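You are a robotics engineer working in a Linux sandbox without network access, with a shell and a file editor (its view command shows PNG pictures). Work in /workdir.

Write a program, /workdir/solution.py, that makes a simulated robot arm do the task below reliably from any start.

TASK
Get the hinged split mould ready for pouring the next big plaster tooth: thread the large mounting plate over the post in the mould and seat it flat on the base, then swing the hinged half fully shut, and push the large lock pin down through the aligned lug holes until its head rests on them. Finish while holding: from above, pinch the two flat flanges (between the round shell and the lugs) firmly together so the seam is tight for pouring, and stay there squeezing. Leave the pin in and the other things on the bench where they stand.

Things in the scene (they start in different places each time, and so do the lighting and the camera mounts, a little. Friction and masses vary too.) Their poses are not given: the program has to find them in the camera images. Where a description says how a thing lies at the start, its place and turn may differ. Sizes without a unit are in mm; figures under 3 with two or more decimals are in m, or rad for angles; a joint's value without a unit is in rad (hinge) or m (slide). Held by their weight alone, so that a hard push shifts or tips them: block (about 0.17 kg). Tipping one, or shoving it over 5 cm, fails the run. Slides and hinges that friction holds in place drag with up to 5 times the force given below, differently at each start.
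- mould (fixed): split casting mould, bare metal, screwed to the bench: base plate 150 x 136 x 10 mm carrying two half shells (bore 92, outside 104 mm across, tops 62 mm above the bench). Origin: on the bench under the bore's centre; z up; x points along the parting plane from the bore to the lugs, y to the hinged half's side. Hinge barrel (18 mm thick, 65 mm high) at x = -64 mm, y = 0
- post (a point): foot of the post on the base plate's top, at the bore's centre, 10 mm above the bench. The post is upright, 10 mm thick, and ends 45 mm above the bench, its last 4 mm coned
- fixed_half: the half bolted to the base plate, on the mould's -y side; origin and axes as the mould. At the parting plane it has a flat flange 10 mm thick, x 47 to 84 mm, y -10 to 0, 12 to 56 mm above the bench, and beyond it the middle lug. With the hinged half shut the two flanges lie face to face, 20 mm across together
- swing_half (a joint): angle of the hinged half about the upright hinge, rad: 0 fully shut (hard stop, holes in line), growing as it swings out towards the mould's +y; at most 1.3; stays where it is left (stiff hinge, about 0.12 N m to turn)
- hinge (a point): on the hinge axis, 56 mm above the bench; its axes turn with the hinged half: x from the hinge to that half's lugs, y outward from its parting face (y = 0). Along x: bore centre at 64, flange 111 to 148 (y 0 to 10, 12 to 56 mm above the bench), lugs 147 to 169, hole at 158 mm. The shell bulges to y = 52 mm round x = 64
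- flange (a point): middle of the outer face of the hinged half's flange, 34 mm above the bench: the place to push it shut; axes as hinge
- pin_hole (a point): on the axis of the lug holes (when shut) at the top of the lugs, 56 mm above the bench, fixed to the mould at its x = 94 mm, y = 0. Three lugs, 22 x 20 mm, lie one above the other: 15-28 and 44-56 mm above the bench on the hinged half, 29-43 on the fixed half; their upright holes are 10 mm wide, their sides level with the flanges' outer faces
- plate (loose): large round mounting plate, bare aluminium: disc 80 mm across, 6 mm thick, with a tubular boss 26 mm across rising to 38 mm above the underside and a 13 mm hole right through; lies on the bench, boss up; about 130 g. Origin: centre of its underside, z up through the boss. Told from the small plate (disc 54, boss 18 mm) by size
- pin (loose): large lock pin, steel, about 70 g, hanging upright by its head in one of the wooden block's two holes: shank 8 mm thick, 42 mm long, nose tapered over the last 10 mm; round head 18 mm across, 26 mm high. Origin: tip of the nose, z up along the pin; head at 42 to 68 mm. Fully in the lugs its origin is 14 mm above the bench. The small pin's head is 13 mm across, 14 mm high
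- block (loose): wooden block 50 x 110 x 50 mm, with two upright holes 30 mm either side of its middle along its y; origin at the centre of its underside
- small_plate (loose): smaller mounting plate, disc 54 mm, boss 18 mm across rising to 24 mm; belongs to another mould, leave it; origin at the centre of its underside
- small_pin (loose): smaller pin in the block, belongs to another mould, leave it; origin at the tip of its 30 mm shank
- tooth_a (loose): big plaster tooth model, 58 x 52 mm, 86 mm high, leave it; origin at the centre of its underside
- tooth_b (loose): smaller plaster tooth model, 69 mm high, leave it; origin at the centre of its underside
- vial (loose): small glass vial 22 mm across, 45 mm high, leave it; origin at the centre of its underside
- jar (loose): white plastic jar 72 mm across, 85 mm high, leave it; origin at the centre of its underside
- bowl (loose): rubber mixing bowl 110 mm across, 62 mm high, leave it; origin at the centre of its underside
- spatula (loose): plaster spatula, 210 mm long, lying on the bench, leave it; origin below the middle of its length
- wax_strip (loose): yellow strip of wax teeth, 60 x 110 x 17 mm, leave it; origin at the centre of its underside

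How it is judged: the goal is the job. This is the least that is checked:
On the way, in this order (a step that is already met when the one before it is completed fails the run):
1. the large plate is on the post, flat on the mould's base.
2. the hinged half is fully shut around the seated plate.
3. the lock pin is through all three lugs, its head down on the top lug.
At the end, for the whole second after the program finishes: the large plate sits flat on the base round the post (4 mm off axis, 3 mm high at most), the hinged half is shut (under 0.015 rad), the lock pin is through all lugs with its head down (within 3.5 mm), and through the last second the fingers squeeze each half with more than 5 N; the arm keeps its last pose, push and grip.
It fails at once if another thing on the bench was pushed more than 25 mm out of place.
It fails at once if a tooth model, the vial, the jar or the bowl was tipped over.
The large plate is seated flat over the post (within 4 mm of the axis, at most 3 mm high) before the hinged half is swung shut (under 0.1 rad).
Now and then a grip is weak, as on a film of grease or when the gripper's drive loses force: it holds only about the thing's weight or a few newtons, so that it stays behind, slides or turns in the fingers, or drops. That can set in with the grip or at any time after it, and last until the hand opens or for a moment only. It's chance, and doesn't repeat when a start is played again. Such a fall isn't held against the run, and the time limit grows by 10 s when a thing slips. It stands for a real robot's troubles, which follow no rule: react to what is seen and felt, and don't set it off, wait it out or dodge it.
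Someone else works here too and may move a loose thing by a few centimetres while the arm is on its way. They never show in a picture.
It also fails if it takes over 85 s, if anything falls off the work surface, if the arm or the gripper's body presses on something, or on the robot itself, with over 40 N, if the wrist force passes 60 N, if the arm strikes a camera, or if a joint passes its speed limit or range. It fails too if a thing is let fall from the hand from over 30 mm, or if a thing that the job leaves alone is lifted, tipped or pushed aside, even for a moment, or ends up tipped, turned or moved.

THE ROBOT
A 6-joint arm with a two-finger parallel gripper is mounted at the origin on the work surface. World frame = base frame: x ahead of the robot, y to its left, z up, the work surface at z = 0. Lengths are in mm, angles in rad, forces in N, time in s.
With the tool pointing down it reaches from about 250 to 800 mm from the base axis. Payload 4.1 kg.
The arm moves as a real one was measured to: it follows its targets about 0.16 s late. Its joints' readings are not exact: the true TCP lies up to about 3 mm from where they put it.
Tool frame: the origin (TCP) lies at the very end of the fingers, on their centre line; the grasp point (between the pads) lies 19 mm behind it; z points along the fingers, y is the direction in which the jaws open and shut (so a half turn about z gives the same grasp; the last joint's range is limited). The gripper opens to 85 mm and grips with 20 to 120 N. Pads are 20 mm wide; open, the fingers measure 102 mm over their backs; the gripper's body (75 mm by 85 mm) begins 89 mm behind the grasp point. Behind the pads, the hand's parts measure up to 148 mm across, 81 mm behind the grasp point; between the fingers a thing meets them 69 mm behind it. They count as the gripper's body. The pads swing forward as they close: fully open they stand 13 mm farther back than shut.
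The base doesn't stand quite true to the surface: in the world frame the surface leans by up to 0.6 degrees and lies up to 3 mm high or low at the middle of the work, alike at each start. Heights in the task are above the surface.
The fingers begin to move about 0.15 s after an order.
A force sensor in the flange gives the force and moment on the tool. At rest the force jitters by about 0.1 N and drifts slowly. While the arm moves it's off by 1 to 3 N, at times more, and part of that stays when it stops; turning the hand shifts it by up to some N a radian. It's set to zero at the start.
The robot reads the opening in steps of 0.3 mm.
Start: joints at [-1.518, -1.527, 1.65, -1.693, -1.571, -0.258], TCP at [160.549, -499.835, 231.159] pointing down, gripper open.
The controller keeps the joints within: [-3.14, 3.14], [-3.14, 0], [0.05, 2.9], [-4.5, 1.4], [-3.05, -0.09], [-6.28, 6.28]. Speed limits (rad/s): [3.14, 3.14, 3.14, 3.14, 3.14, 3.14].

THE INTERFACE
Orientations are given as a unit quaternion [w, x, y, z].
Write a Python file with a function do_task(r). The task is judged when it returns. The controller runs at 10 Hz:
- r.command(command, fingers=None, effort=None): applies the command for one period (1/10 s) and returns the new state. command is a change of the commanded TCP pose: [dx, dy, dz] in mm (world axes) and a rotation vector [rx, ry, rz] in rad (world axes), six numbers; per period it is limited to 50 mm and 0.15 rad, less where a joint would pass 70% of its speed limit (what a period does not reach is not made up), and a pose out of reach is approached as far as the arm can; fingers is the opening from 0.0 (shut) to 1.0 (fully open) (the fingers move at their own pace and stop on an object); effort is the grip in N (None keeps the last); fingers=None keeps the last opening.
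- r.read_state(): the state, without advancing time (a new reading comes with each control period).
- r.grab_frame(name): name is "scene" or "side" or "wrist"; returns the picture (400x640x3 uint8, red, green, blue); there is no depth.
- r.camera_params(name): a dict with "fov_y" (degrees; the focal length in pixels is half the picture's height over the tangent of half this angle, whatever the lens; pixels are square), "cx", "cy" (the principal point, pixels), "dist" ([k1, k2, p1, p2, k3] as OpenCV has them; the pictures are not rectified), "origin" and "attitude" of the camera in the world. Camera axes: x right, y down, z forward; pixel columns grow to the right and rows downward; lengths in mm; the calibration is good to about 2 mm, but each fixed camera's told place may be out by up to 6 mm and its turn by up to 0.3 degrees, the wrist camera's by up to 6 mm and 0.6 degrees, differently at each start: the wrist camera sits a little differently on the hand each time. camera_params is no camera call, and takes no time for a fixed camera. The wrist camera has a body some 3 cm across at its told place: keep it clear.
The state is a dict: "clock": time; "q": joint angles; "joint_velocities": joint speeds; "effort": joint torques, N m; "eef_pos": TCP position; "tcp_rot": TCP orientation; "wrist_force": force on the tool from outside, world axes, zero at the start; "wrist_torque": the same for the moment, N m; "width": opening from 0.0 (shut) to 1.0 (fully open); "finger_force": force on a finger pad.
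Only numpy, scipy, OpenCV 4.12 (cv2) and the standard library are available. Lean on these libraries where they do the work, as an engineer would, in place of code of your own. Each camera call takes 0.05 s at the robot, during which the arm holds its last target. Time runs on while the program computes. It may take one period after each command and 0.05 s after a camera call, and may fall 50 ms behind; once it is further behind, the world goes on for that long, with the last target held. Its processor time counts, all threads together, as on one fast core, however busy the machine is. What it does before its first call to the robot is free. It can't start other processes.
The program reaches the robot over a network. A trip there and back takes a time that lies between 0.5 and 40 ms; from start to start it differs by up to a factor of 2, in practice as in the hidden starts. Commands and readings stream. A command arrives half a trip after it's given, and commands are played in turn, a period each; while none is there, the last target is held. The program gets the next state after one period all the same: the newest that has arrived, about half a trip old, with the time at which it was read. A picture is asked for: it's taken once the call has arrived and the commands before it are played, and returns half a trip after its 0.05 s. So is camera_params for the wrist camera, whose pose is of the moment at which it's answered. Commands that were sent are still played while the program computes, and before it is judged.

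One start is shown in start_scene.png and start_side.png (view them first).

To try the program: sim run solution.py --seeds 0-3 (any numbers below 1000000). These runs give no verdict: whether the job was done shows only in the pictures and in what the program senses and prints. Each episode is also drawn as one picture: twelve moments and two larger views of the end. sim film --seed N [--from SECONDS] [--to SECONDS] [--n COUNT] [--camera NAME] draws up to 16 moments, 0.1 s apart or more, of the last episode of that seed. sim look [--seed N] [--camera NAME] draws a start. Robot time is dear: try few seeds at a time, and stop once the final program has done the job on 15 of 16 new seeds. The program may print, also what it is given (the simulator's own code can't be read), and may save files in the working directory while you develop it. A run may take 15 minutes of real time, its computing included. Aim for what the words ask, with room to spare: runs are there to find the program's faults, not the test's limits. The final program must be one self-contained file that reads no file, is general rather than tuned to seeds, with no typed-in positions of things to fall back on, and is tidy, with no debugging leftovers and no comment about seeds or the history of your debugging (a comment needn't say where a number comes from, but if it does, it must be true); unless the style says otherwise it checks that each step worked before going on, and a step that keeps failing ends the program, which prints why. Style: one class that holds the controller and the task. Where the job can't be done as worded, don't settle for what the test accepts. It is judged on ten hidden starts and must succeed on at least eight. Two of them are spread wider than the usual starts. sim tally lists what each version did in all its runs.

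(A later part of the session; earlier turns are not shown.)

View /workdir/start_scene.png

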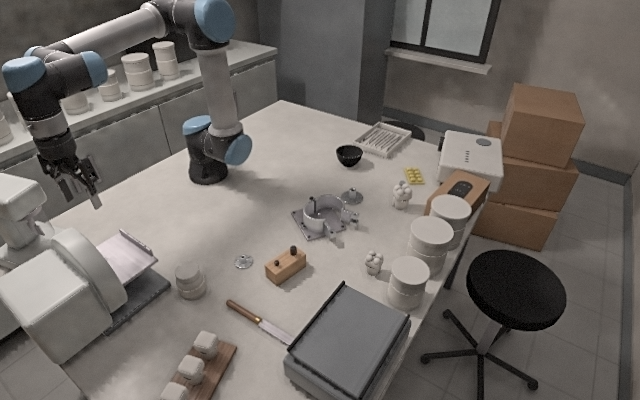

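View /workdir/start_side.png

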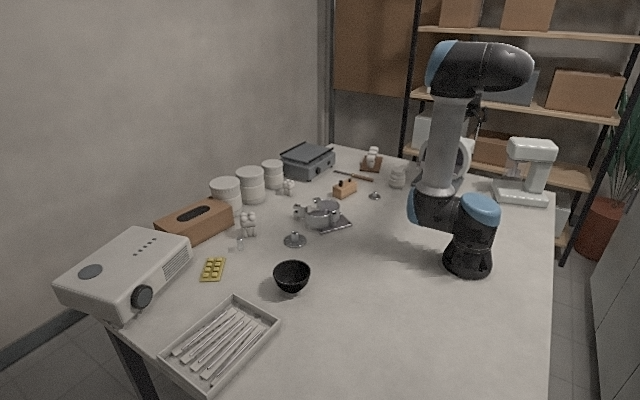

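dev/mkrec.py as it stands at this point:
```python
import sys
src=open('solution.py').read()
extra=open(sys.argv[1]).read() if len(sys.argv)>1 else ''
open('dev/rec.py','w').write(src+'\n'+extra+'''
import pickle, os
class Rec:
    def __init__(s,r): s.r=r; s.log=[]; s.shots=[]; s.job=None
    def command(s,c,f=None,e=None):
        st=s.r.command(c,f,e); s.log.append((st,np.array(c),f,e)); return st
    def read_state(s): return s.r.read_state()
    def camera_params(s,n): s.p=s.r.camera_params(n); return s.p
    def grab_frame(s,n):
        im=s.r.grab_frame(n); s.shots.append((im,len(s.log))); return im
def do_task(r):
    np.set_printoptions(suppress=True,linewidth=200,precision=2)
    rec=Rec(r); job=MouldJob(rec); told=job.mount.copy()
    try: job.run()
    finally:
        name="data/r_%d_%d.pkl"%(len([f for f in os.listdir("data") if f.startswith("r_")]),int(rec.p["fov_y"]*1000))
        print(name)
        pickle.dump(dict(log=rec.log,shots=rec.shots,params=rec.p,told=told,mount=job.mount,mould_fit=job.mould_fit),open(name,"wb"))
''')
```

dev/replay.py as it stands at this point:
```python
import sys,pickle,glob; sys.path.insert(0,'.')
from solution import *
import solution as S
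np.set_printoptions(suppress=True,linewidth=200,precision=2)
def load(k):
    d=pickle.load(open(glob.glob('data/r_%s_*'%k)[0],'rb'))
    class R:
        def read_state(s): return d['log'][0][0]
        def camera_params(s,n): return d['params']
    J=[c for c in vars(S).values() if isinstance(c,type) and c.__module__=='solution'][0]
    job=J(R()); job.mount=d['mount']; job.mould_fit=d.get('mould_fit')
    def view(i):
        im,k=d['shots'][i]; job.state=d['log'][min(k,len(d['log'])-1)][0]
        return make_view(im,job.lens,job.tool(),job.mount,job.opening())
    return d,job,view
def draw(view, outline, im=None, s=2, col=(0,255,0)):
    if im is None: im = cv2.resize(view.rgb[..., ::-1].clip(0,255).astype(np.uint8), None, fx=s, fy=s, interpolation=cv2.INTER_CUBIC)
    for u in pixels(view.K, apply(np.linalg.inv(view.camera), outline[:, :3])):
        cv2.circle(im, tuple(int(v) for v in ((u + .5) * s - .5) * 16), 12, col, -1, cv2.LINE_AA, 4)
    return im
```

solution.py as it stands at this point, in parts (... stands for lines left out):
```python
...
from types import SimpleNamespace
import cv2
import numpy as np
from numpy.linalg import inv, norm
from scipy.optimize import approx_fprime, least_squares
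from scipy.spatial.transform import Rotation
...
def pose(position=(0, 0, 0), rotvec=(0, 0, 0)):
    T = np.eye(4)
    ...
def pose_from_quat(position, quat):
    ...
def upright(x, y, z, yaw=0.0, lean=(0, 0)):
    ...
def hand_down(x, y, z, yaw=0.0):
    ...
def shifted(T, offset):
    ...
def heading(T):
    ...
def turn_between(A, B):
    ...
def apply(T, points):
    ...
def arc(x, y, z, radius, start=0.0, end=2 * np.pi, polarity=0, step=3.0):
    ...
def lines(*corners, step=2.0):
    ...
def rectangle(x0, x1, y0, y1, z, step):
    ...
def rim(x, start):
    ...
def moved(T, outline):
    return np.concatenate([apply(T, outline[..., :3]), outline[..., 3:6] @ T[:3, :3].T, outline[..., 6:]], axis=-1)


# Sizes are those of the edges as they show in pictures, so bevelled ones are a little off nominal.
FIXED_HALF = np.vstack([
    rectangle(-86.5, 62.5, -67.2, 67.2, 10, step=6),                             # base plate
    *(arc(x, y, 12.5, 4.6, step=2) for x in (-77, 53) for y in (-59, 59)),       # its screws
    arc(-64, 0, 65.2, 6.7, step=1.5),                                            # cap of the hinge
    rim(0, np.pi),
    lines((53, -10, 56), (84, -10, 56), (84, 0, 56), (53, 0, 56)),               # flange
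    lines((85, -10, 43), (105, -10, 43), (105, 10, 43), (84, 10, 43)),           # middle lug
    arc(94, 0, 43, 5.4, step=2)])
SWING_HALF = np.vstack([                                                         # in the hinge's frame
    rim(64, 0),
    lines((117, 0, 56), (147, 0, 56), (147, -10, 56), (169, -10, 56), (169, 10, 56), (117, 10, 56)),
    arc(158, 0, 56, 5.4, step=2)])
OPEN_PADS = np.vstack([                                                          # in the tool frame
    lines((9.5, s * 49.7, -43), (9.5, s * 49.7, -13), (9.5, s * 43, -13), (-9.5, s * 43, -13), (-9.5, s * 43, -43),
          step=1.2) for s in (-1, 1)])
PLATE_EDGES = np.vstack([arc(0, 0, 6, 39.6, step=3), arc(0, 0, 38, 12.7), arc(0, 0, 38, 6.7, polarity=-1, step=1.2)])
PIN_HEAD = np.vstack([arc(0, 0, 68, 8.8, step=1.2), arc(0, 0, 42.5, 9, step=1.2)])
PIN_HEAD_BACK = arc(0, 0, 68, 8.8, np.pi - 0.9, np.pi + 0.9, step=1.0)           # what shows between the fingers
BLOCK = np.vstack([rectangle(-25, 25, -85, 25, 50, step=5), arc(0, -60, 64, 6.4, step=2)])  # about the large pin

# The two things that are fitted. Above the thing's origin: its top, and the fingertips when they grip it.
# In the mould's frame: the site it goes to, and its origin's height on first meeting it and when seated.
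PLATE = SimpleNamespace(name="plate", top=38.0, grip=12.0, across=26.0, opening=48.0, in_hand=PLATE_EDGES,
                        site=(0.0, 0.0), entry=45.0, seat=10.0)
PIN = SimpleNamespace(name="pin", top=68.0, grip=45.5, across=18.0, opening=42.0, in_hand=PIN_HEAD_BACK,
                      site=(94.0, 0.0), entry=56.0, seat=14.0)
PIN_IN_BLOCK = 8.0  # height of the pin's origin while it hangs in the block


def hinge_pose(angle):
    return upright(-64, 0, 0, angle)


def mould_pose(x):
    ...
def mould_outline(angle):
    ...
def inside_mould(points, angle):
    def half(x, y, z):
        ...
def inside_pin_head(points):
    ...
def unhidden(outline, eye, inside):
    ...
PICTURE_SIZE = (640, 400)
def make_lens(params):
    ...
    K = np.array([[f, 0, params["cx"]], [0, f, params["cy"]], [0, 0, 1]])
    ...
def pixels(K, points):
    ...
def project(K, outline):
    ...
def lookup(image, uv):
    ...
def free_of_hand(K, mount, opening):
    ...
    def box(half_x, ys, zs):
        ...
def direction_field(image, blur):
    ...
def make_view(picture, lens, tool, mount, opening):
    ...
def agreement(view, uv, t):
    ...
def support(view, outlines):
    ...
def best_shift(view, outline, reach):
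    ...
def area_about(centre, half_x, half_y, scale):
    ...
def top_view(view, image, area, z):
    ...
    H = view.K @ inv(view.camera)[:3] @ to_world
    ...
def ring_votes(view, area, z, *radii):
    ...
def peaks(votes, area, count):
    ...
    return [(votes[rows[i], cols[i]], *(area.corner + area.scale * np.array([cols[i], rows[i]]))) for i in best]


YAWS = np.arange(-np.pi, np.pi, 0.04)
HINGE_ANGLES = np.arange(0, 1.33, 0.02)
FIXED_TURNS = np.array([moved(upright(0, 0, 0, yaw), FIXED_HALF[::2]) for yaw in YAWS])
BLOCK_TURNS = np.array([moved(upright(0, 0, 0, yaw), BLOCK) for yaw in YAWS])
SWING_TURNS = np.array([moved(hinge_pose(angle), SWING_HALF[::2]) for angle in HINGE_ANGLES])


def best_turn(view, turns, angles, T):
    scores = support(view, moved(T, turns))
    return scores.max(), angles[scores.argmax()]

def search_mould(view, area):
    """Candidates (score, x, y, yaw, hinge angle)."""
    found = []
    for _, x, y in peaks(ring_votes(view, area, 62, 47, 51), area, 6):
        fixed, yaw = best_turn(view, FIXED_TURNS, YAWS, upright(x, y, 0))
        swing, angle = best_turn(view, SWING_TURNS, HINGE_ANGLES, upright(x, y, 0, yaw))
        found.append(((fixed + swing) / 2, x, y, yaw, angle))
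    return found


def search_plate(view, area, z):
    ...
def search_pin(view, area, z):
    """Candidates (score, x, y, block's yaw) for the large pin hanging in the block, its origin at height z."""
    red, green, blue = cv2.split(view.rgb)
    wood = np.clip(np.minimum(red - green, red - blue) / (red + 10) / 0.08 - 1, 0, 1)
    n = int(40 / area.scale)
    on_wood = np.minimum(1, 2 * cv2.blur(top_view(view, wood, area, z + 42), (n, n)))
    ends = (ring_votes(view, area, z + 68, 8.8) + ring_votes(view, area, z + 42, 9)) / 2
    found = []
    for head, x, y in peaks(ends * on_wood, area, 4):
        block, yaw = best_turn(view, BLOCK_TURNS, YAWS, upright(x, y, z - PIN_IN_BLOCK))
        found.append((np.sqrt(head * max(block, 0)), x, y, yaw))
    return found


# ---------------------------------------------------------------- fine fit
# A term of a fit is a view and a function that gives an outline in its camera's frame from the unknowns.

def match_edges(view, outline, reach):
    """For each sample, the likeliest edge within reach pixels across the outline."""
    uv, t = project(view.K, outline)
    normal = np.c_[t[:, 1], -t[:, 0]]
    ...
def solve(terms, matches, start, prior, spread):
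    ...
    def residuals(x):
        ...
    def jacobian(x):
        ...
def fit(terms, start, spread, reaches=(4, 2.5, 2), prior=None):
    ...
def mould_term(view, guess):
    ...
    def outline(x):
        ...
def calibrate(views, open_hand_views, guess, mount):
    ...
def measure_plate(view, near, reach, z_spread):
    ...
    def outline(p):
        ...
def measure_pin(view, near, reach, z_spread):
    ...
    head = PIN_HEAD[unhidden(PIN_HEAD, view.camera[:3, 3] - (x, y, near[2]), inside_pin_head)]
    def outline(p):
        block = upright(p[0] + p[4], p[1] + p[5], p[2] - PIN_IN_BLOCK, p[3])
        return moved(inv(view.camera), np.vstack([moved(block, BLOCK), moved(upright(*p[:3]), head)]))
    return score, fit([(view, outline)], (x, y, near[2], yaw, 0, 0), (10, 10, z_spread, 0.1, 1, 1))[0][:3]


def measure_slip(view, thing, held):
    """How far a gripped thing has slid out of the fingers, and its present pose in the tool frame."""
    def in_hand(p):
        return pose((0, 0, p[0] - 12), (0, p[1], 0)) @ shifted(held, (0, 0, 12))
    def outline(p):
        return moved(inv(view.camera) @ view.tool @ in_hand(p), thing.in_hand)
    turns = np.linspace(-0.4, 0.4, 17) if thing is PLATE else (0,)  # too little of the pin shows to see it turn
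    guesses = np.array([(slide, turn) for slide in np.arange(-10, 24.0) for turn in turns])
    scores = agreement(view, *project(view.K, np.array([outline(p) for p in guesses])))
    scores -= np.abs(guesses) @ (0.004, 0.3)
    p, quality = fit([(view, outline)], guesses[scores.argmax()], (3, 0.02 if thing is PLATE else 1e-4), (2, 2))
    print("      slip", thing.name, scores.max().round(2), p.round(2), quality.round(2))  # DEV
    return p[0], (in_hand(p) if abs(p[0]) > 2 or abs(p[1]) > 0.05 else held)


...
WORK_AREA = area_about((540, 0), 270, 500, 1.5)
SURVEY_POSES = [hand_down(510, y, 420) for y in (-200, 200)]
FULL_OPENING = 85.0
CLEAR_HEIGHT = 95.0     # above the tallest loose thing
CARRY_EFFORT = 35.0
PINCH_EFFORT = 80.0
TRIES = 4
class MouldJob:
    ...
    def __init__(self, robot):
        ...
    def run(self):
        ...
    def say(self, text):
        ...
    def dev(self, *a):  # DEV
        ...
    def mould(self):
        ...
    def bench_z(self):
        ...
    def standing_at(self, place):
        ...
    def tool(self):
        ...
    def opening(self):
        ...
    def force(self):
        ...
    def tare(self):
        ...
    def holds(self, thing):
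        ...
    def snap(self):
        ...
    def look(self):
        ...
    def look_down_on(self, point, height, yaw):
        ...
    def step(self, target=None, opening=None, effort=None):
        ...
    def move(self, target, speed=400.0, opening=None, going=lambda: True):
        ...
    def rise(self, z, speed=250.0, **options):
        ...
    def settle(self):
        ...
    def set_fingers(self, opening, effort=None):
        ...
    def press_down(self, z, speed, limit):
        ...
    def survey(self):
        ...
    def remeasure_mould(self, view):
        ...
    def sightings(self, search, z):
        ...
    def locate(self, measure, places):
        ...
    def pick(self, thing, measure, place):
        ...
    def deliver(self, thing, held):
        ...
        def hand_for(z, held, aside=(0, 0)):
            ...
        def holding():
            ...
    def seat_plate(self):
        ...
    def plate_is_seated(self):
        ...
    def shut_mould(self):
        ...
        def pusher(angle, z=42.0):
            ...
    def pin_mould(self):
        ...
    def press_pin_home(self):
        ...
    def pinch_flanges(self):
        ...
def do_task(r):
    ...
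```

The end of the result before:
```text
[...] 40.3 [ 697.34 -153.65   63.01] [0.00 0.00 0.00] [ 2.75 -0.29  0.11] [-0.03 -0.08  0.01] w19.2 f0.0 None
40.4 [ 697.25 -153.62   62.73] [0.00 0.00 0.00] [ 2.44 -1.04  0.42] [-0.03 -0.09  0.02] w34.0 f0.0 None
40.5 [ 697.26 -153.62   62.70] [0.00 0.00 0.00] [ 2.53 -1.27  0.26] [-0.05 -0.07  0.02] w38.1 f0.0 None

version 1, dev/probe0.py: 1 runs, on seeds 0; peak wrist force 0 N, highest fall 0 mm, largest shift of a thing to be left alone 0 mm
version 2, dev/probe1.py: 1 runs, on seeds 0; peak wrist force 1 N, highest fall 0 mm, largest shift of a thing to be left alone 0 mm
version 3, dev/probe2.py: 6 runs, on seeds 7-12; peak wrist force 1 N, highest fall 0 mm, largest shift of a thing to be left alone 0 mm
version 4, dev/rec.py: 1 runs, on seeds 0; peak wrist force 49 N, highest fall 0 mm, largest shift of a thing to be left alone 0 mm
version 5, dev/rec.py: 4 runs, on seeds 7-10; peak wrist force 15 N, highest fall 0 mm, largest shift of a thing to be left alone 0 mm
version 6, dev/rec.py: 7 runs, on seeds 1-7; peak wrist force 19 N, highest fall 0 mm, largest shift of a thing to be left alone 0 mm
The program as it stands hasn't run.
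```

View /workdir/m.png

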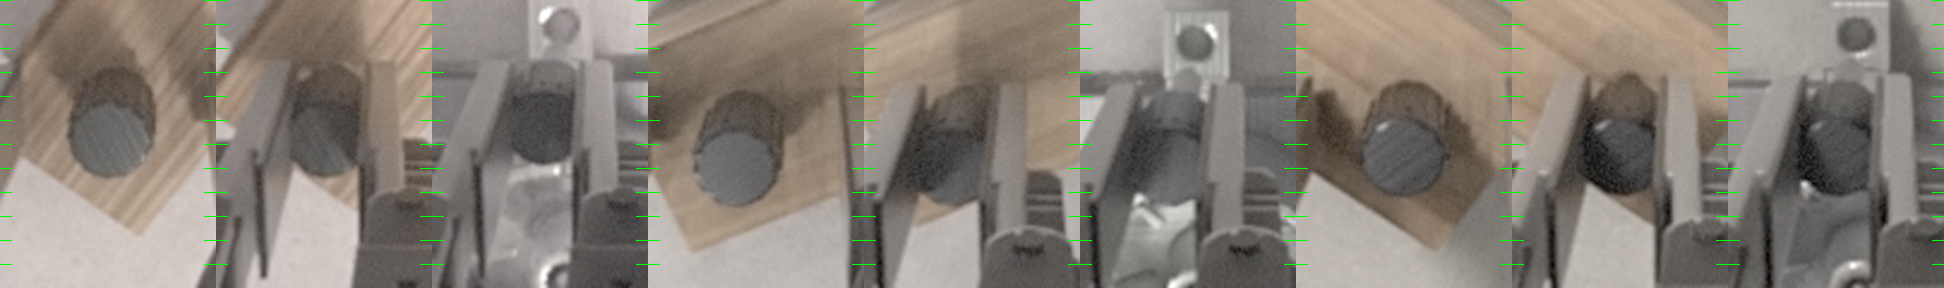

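```bash
cd /workdir; python3 - <<'E'
import pickle,glob,numpy as np
for fn in sorted(glob.glob('data/r_*')):
    L=pickle.load(open(fn,'rb'))['log']; order=None; ev=[]
    for (a,_,f,_),(b,_,g,_) in zip(L[:-1],L[1:]):
        if f is not None: order=f
        if order==0 and g in (None,0) and a['finger_force']>25 and a['width']>.1 and (abs(b['finger_force']-a['finger_force'])>3 or abs(a['width']-b['width'])>.005): ev.append((round(b['clock'],1),round(b['finger_force'],1)))
    print(fn,ev)
E
cat > dev/inj1.py <<'E'
_deliver=MouldJob.deliver
def deliver(self,thing,held):
    k=int(abs(self.mould_fit[0]))%2
    if thing is PIN or not hasattr(self,'dropped'):
        self.dropped=True
        end=self.mould@upright(*thing.site,CLEAR_HEIGHT)@inv(held)
        self.rise(end[2,3]); p0=self.goal[:3,3].copy(); d=norm(end[:3,3]-p0)
        frac=0.45 if thing is PIN else 0.3
        self.move(end,300,going=lambda:norm(self.goal[:3,3]-p0)<frac*d)
        v=(end[:3,3]-p0)/d*20
        self.step(shifted(self.goal,v),opening=thing.across+8)
        for _ in range(2): self.step(shifted(self.goal,v))
        self.dev("INJECTED DROP",self.state["eef_pos"])
        return False
    return _deliver(self,thing,held)
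MouldJob.deliver=deliver
E
python3 dev/mkrec.py dev/inj1.py; time sim run dev/rec.py --seeds 11-12
```

```text
data/r_0_57432.pkl []
data/r_10_57432.pkl [(44.9, 81.6)]
data/r_11_57432.pkl [(46.2, 81.4)]
data/r_1_57432.pkl [(45.4, 81.4)]
data/r_2_57432.pkl [(47.5, 81.5)]
data/r_3_57432.pkl [(48.8, 81.0)]
data/r_4_57432.pkl [(48.4, 81.3)]
data/r_5_57432.pkl [(44.5, 81.1)]
data/r_6_57432.pkl [(42.5, 81.5)]
data/r_7_57432.pkl [(35.1, 4.7), (44.6, 81.0)]
data/r_8_57432.pkl [(45.1, 81.2)]
data/r_9_57432.pkl [(43.4, 81.3)]
seed 11: ran (56.25 s, 0.43 s of it while the program computed)
  peaks (forces smoothed over 0.04 s; joint_speed as a share of its limit): {'wrist_N': 11.99, 'joint_speed': 0.39}
  printed:
      8.3    calibrated 0.442 [ 593.11 -122.92   -3.57   -0.32    0.      0.      0.59] [-0.8  -3.46 -2.78] [ 0.06 -0.45 -0.25] 0.661
      8.3    sighting 0.615 [579.   187.    -3.57]
      8.3    sighting 0.386 [664.5  403.    -3.57]
      8.3    sighting 0.366 [ 528.   -302.     -3.57]
      8.3    sighting 0.33 [ 418.5  -227.     -3.57]
     10.4    locate 0.657 [575.53 185.5   -3.79]
     11.9    pick 0.513 [-0.63  0.53  0.03]
     13.0    pick 0.469 [-0.69  0.02  0.05]
     13.5    grip 26.865 36.572
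          slip plate 0.44 [-0.44 -0.01] 0.4
     15.8    INJECTED DROP [584.05  43.54 103.41]
     15.8 s  the plate fell
     17.1    mould [-0.22  0.03  0.46] 0.589 0.598
     17.1    plate 0.236 [ 2.49 -6.45  0.95]
     18.6    locate 0.705 [579.84  44.83  -3.2 ]
     20.1    pick 0.551 [-0.5   0.4   0.01]
     21.2    pick 0.535 [-0.14  0.2   0.03]
     21.7    grip 26.854 36.419
          slip plate 0.49 [-0.47 -0.01] 0.47
          slip plate 0.53 [-0.16  0.  ] 0.48
     28.1    seated [ 0.32 -0.24 -0.57] [-1.54  1.1   8.09]
     29.8    mould [-0.1   0.23 -0.07] 0.589 0.627
     29.8    plate 0.819 [ 0.94 -0.84  0.17]
     29.8 s  the plate is seated
     33.7    shut -0.018 [3.35 7.99 0.19]
     35.2    mould [-0.04 -0.14  0.61] -0.002 0.622
     35.2 s  the mould is shut
     35.2    sighting 0.593 [ 498.   -348.5     5.42]
     35.2    sighting 0.218 [ 556.5  -288.5     5.42]
     35.2    sighting 0.148 [ 588.   -500.      5.42]
     37.1    locate 0.722 [ 498.97 -347.48    4.92]
     38.4    pick 0.611 [-1.21  0.55  0.01]
     39.5    pick 0.535 [-0.45  0.18  0.02]
     40.0    grip 17.82 36.101
          slip pin 0.66 [2.72 0.  ] 0.84
     42.3    INJECTED DROP [ 600.8  -239.42  137.68]
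     42.3 s  the pin fell
     46.2    locate 0.562 [ 530.57 -298.11    4.72]
     47.5    pick 0.313 [0.43 1.75 0.01]
     48.6    pick 0.268 [ 7.09 -1.2   0.  ]
     48.6 s  the pin has been moved
     50.1    locate 0.516 [ 533.91 -296.38    4.41]
     51.4    pick 0.315 [ 4.97 -0.9  -0.  ]
     51.4 s  the pin has been moved
     52.6    locate 0.507 [ 532.25 -294.57    3.97]
     53.8    pick 0.304 [-0.69 -0.71  0.01]
     54.9    pick 0.298 [ 6.63 -2.1  -0.  ]
     54.9 s  the pin has been moved
     54.9 s  gave up: the pin could not be put in
    data/r_12_57432.pkl
seed 12: ran (67.91 s, 0.45 s of it while the program computed)
  peaks (forces smoothed over 0.04 s; joint_speed as a share of its limit): {'wrist_N': 10.27, 'joint_speed': 0.39}
  printed:
      7.8    calibrated 0.649 [535.47  86.92  -1.6   -0.13   0.01   0.01   0.71] [-0.52  1.14  4.74] [ 0.    0.3  -0.15] 0.701
      7.8    sighting 0.766 [ 454.5 -362.    -1.6]
      7.8    sighting 0.466 [693.  391.   -1.6]
      7.8    sighting 0.356 [ 631.5 -281.    -1.6]
     10.7    locate 0.811 [ 454.13 -360.48   -2.94]
     12.2    pick 0.474 [-0.41  0.46  0.01]
     13.4    pick 0.439 [-0.18 -0.05  0.03]
     13.9    grip 26.278 36.497
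          slip plate 0.43 [13.96 -0.  ] 0.45
     14.8 s  the grip on the plate is poor
     16.8    locate 0.784 [ 454.17 -360.38   -3.91]
     18.2    pick 0.48 [-0.35  0.34  0.02]
     19.4    pick 0.422 [-0.23 -0.05  0.04]
     19.9    grip 25.819 38.123
          slip plate 0.53 [-1.01  0.  ] 0.41
     22.3    INJECTED DROP [ 485.72 -191.15  105.41]
     22.3 s  the plate fell
     24.2    mould [-0.28  0.3  -0.26] 0.713 0.642
     24.2    plate 0.245 [ 5.88 -2.9   2.55]
     26.0    locate 0.759 [ 485.75 -191.62   -2.53]
     27.4    pick 0.459 [-0.21  0.5   0.  ]
     28.7    pick 0.395 [-0.22 -0.03  0.02]
     29.2    grip 25.784 37.648
          slip plate 0.5 [0.61 0.01] 0.37
          slip plate 0.51 [ 0.81 -0.01] 0.37
     36.0    seated [ 0.58 -0.3  -0.1 ] [-0.67  0.37  7.03]
     37.9    mould [-0.19 -0.07 -0.04] 0.713 0.647
     37.9    plate 0.818 [ 0.85 -0.65  1.05]
     37.9 s  the plate is seated
     42.0    shut -0.013 [ 0.63  6.36 -0.41]
     43.5    mould [ 0.02 -0.28  0.35] 0.001 0.595
     43.5 s  the mould is shut
     43.5    sighting 0.618 [ 625.5  -338.      6.46]
     43.5    sighting 0.227 [ 612.   -464.      6.46]
     43.5    sighting 0.218 [ 616.5  -258.5     6.46]
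     46.0    locate 0.691 [ 624.67 -338.08    5.78]
     47.2    pick 0.604 [ 0.7   0.12 -0.01]
     48.3    pick 0.478 [ 0.14 -0.04  0.01]
     48.8    grip 17.826 36.181
          slip pin 0.78 [-1.35  0.  ] 0.82
     51.5    INJECTED DROP [ 628.38 -104.14  137.87]
     51.5 s  the pin fell
     55.7    locate 0.601 [ 634.26 -278.08    5.17]
     57.0    pick 0.4 [-1.2   1.06  0.02]
     58.1    pick 0.234 [ -9.09 -65.23   0.01]
     58.1 s  the pin has been moved
     59.6    locate 0.568 [ 633.21 -275.7     5.44]
     60.7    pick 0.425 [-1.31 -1.17  0.01]
     61.9    pick 0.218 [ -8.97 -64.84   0.03]
     61.9 s  the pin has been moved
     63.4    locate 0.586 [ 630.76 -276.41    5.38]
     64.5    pick 0.432 [0.6  0.74 0.02]
     65.7    pick 0.237 [-0.17 -1.79  0.01]
     66.2    grip 11.742 36.434
     66.2 s  the grip on the pin is poor
     66.6 s  gave up: the pin could not be put in
    data/r_13_57432.pkl
seed 11 drawn, picture: /workdir/pics/film_22_11.png
seed 12 drawn, picture: /workdir/pics/film_22_12.png
2 run

real	3m51.893s
user	0m0.057s
sys	0m0.000s
```

```bash
cd /workdir; python3 - <<'E'
import pickle,glob,cv2,numpy as np
rows=[]
for k,t in ((12,42.3),(13,51.5)):
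    d=pickle.load(open(glob.glob('data/r_%d_*'%k)[0],'rb'))
    idx=[i for i,(im,n) in enumerate(d['shots']) if d['log'][n-1][0]['clock']>t][:2]; print(idx)
    rows.append(np.hstack([cv2.resize(d['shots'][i][0][:330,:,::-1],None,fx=1.5,fy=1.5,interpolation=cv2.INTER_CUBIC) for i in idx]))
cv2.imwrite('m.png',np.vstack(rows))
E
sim film --seed 12 --from 51.2 --to 53.5 --n 12
```

View /workdir/m.png

```text
[20, 21]
[24, 25]
picture: /workdir/pics/part_0_12.png
```

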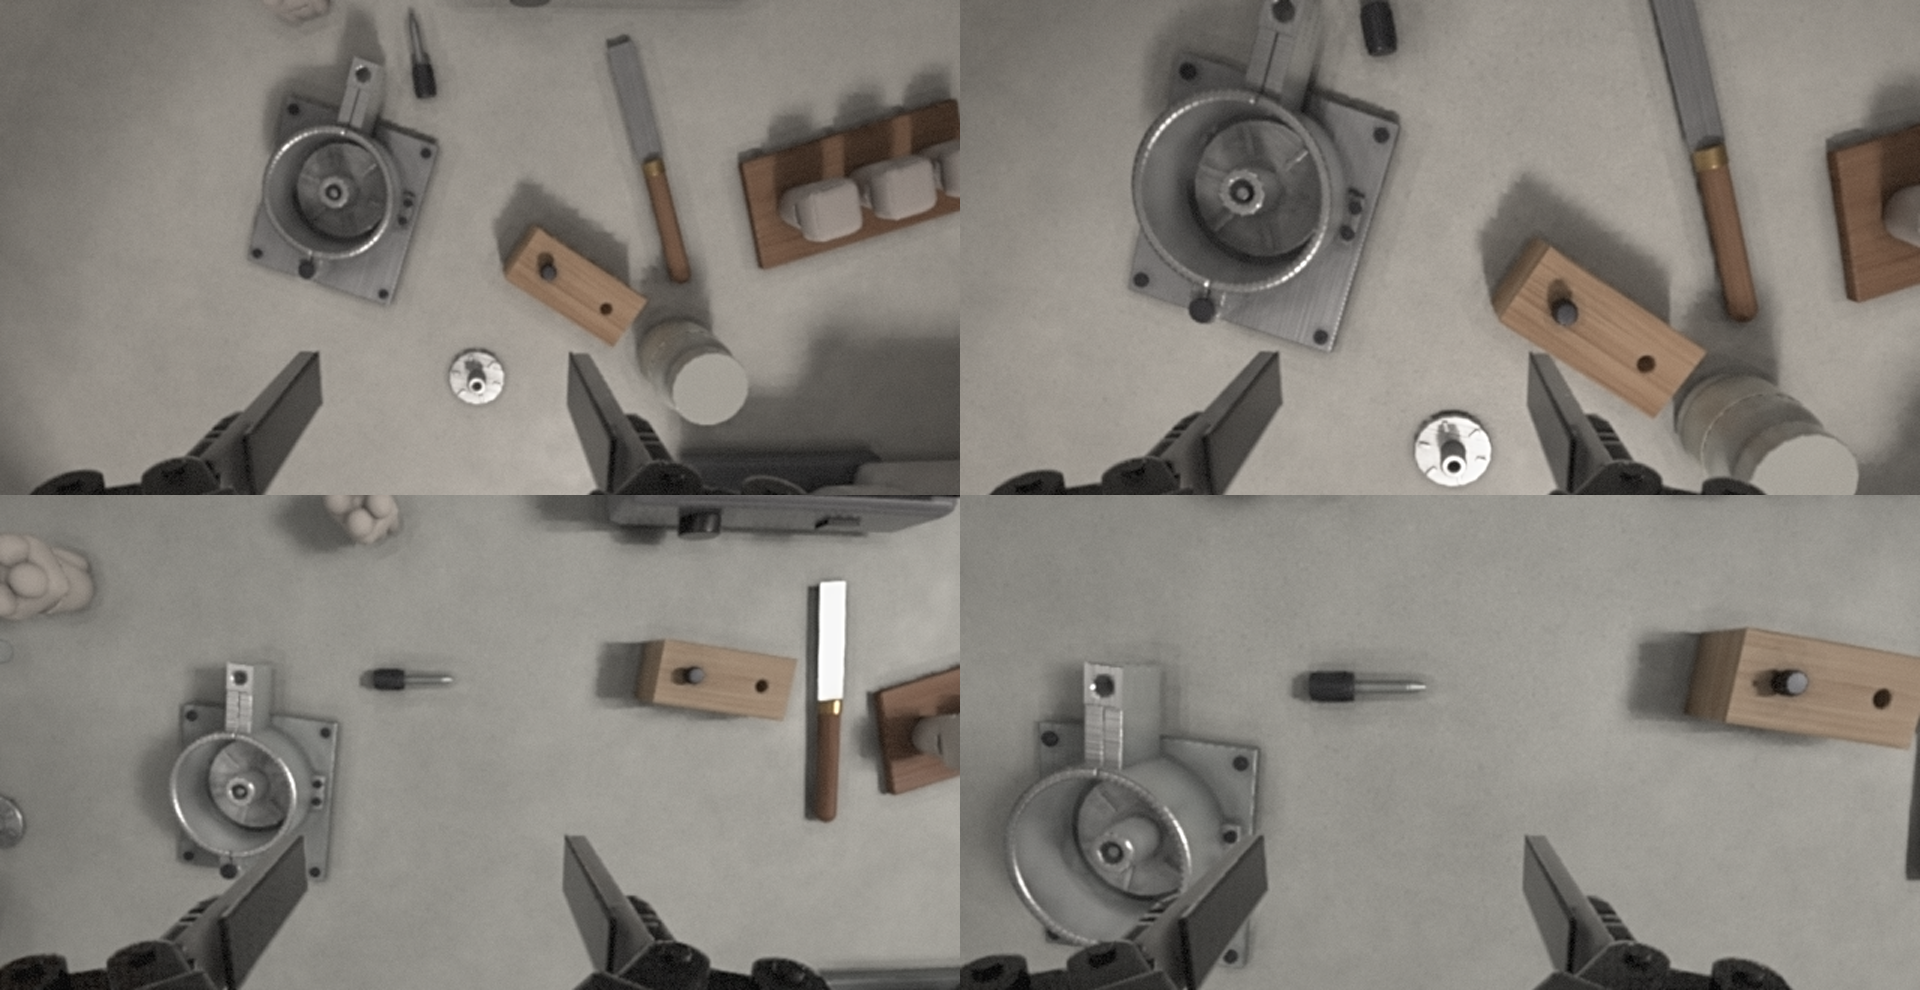

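```bash
cd /workdir; python3 - <<'E'
s=open('solution.py').read()
def rep(a,b):
    global s
    assert s.count(a)==1,(s.count(a),a)
    s=s.replace(a,b)
def between(a,b,new):
    global s
    i=s.index(a);j=s.index(b,i); s=s[:i]+new+s[j:]
s=s.replace('39.6','39.5')
rep('''# The two things that are fitted.''','''LYING_PIN = np.vstack([                                                          # about the head, nose towards x
    rectangle(-13, 13, -9, 9, 0, step=2), lines((14, 4, 0), (45, 4, 0), (55, 2, 0), (55, -2, 0), (45, -4, 0), (14, -4, 0))])

# The two things that are fitted.''')
s=s.replace("# about the large pin\n\nLYING","# about the large pin\nLYING")
rep('''PIN_IN_BLOCK = 8.0''','''PIN_ASLANT = SimpleNamespace(**{**vars(PIN), "in_hand": None})
PIN_IN_BLOCK = 8.0''')
rep('''SWING_TURNS =''','''LYING_TURNS = np.array([moved(upright(0, 0, 0, yaw), LYING_PIN) for yaw in YAWS])
SWING_TURNS =''')
between('    ends = (ring_votes','    found = []','''    top = ring_votes(view, area, z + 68, 8.8)
    ends = (top + ring_votes(view, area, z + 42, 9)) / 2
    m = int(12 / area.scale)
    large, small = (cv2.dilate(votes, np.ones((m, m))) for votes in (top, ring_votes(view, area, z + 56, 6.4)))
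    ends[small > large] *= 0.25  # looks more like the small pin
''')
rep('''# ---------------------------------------------------------------- fine fit''','''def search_lying_pin(view, area, z):
    """Candidates (score, x, y, yaw of the nose) for the dark head of the large pin lying with its axis at height z."""
    grey = top_view(view, view.image[..., 0], area, z)
    head, around = (cv2.GaussianBlur(grey, (0, 0), size / area.scale) for size in (6, 16))
    darkness = (1 - head / (around + 5)) * cv2.erode(top_view(view, view.free, area, z), np.ones((9, 9)))
    found = []
    for _, x, y in peaks(darkness, area, 12):
        _, yaw = best_turn(view, LYING_TURNS, YAWS, upright(x, y, z))
        nearby = np.reshape(np.meshgrid(np.linspace(-4, 4, 7), np.linspace(-4, 4, 7), (-0.06, 0, 0.06)), (3, -1)).T + (x, y, yaw)
        scores = support(view, [moved(upright(u, v, z, turn), LYING_PIN) for u, v, turn in nearby])
        found.append((scores.max(), *nearby[scores.argmax()]))
    return found


def clearest_spot(views, area, z):
    """Pose on the bench, x pointing away from the robot, with the fewest edges in a strip along x."""
    clutter = np.full(area.size[::-1], 0.3)
    for view in views:
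        edges = top_view(view, norm(view.field, axis=-1), area, z)
        clutter = np.where(top_view(view, view.free, area, z), np.minimum(clutter, edges), clutter)
    x, y = np.mgrid[-70:121:4, -48:49:4].reshape(2, -1)
    strip, weights = np.c_[x, y, 0 * x], np.where(np.hypot(x + 15, y) < 55, 3, 1)
    spots = [upright(0, 0, z, bearing) @ pose((reach, 0, 0))
             for bearing in np.arange(-0.8, 0.81, 0.04) for reach in range(360, 481, 20)]
    return min(spots, key=lambda spot: weights @ lookup(clutter, (apply(spot, strip)[:, :2] - area.corner) / area.scale))


# ---------------------------------------------------------------- fine fit''')
rep('''def measure_slip(''','''def measure_lying_pin(view, near, reach):
    """The likeliest lying pin within reach of near: its score and the pose of its head."""
    area = area_about(near, reach, reach, 1.5)
    score, x, y, yaw = max(search_lying_pin(view, area, near[2]), default=(0, *near[:2], 0))
    def head(p):
        return upright(p[0], p[1], near[2], p[2])
    p, _ = fit([(view, lambda p: moved(inv(view.camera) @ head(p), LYING_PIN))], (x, y, yaw), (3, 3, 0.1), (3, 2))
    return score, head(p)


def measure_slip(''')
open('solution.py','w').write(s)
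E
cat > dev/t8.py <<'E'
import sys; sys.path.insert(0,'dev')
from replay import *
import time
ims=[]
for k,idx in ((12,(20,21)),(13,(24,25))):
    d,job,view=load(k); z=job.bench_z
    for i in idx+(0,1):
        v=view(i); t=time.process_time(); c=np.r_[v.camera[:2,3],z+9]
        f=sorted(search_lying_pin(v,area_about(c,300,300,1.5),z+9),reverse=True); print(k,i,np.array(f[0]),[round(a[0],2) for a in f[1:4]],round(time.process_time()-t,2))
        if i>1:
            s,T=measure_lying_pin(v,c,300); ims.append(draw(v,moved(T,LYING_PIN),s=1.5)[:450])
    for i in range(idx[1]+1,len(d['shots'])):
        v=view(i); print('  small pin only',measure_pin(v,np.r_[v.tool[:2,3],z+8],90,1)[0])
cv2.imwrite('m.png',np.vstack([np.hstack(ims[:2]),np.hstack(ims[2:])]))
ims=[]
for k in (5,6,7,8,9,10,11,12,13):
    d,job,view=load(k); z=job.bench_z; n=len(d['shots']); vs=[view(0),view(1)]
    print(k,np.sort([c[0] for v in vs for c in search_pin(v,WORK_AREA,z+8)])[::-1][:4],[round(measure_pin(view(i),np.r_[view(n-3).tool[:2,3],z+8],90,1)[0],2) for i in (n-5,n-4,n-3)] if k<12 else '')
    T=clearest_spot(vs,WORK_AREA,z); v=vs[int(T[1,3]>0)]; ims.append(draw(v,moved(T,rectangle(-70,120,-48,48,0,5)),s=1))
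cv2.imwrite('m2.png',np.vstack([np.hstack(ims[i:i+3]) for i in (0,3,6)]))
E
python3 dev/t8.py
```

View /workdir/m.png

View /workdir/m2.png

```text
12 20 [   0.63  684.8  -194.42    0.18] [np.float64(0.44), np.float64(0.38), np.float64(0.36)] 0.22
12 21 [   0.44  683.27 -195.13    0.08] [np.float64(0.38), np.float64(0.36), np.float64(0.35)] 0.2
12 0 [   0.41  523.36 -421.31    0.52] [np.float64(0.4), np.float64(0.35), np.float64(0.35)] 0.19
12 1 [  0.3  672.71 -48.81   0.36] [np.float64(0.3), np.float64(0.29), np.float64(0.21)] 0.2
  small pin only 0.24080189664659257
  small pin only 0.17316731797114795
  small pin only 0.16141085903125793
  small pin only 0.25872217685053245
  small pin only 0.2199517218610526
  small pin only 0.19456266440207207
  small pin only 0.19248729306606985
  small pin only 0.16940078432290498
13 24 [  0.61 626.88 -34.97  -1.54] [np.float64(0.45), np.float64(0.41), np.float64(0.39)] 0.21
13 25 [  0.64 625.7  -35.41  -1.54] [np.float64(0.35), np.float64(0.3), np.float64(0.29)] 0.21
13 0 [   0.52  514.67 -426.09    0.02] [np.float64(0.5), np.float64(0.45), np.float64(0.42)] 0.2
13 1 [  0.48 549.01 160.91   3.08] [np.float64(0.46), np.float64(0.4), np.float64(0.37)] 0.19
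  small pin only 0.2081984582236532
  small pin only 0.24763176920528743
  small pin only 0.17230646317254242
  small pin only 0.26122952583120623
  small pin only 0.22099606660739482
  small pin only 0.14822903960844355
  small pin only 0.33569388167885567
  small pin only 0.16646924883064124
  small pin only 0.2102574340410575
5 [0.68 0.52 0.32 0.32] [np.float64(0.65), np.float64(0.51), np.float64(0.47)]
6 [0.64 0.53 0.32 0.32] [np.float64(0.68), np.float64(0.56), np.float64(0.5)]
7 [0.62 0.54 0.3  0.29] [np.float64(0.65), np.float64(0.57), np.float64(0.53)]
8 [0.77 0.59 0.32 0.32] [np.float64(0.74), np.float64(0.65), np.float64(0.58)]
9 [0.68 0.54 0.35 0.3 ] [np.float64(0.69), np.float64(0.56), np.float64(0.55)]
10 [0.69 0.52 0.33 0.29] [np.float64(0.64), np.float64(0.45), np.float64(0.36)]
11 [0.66 0.65 0.28 0.27] [np.float64(0.69), np.float64(0.56), np.float64(0.54)]
12 [0.59 0.32 0.15 0.15] 
13 [0.62 0.61 0.3  0.24]
```

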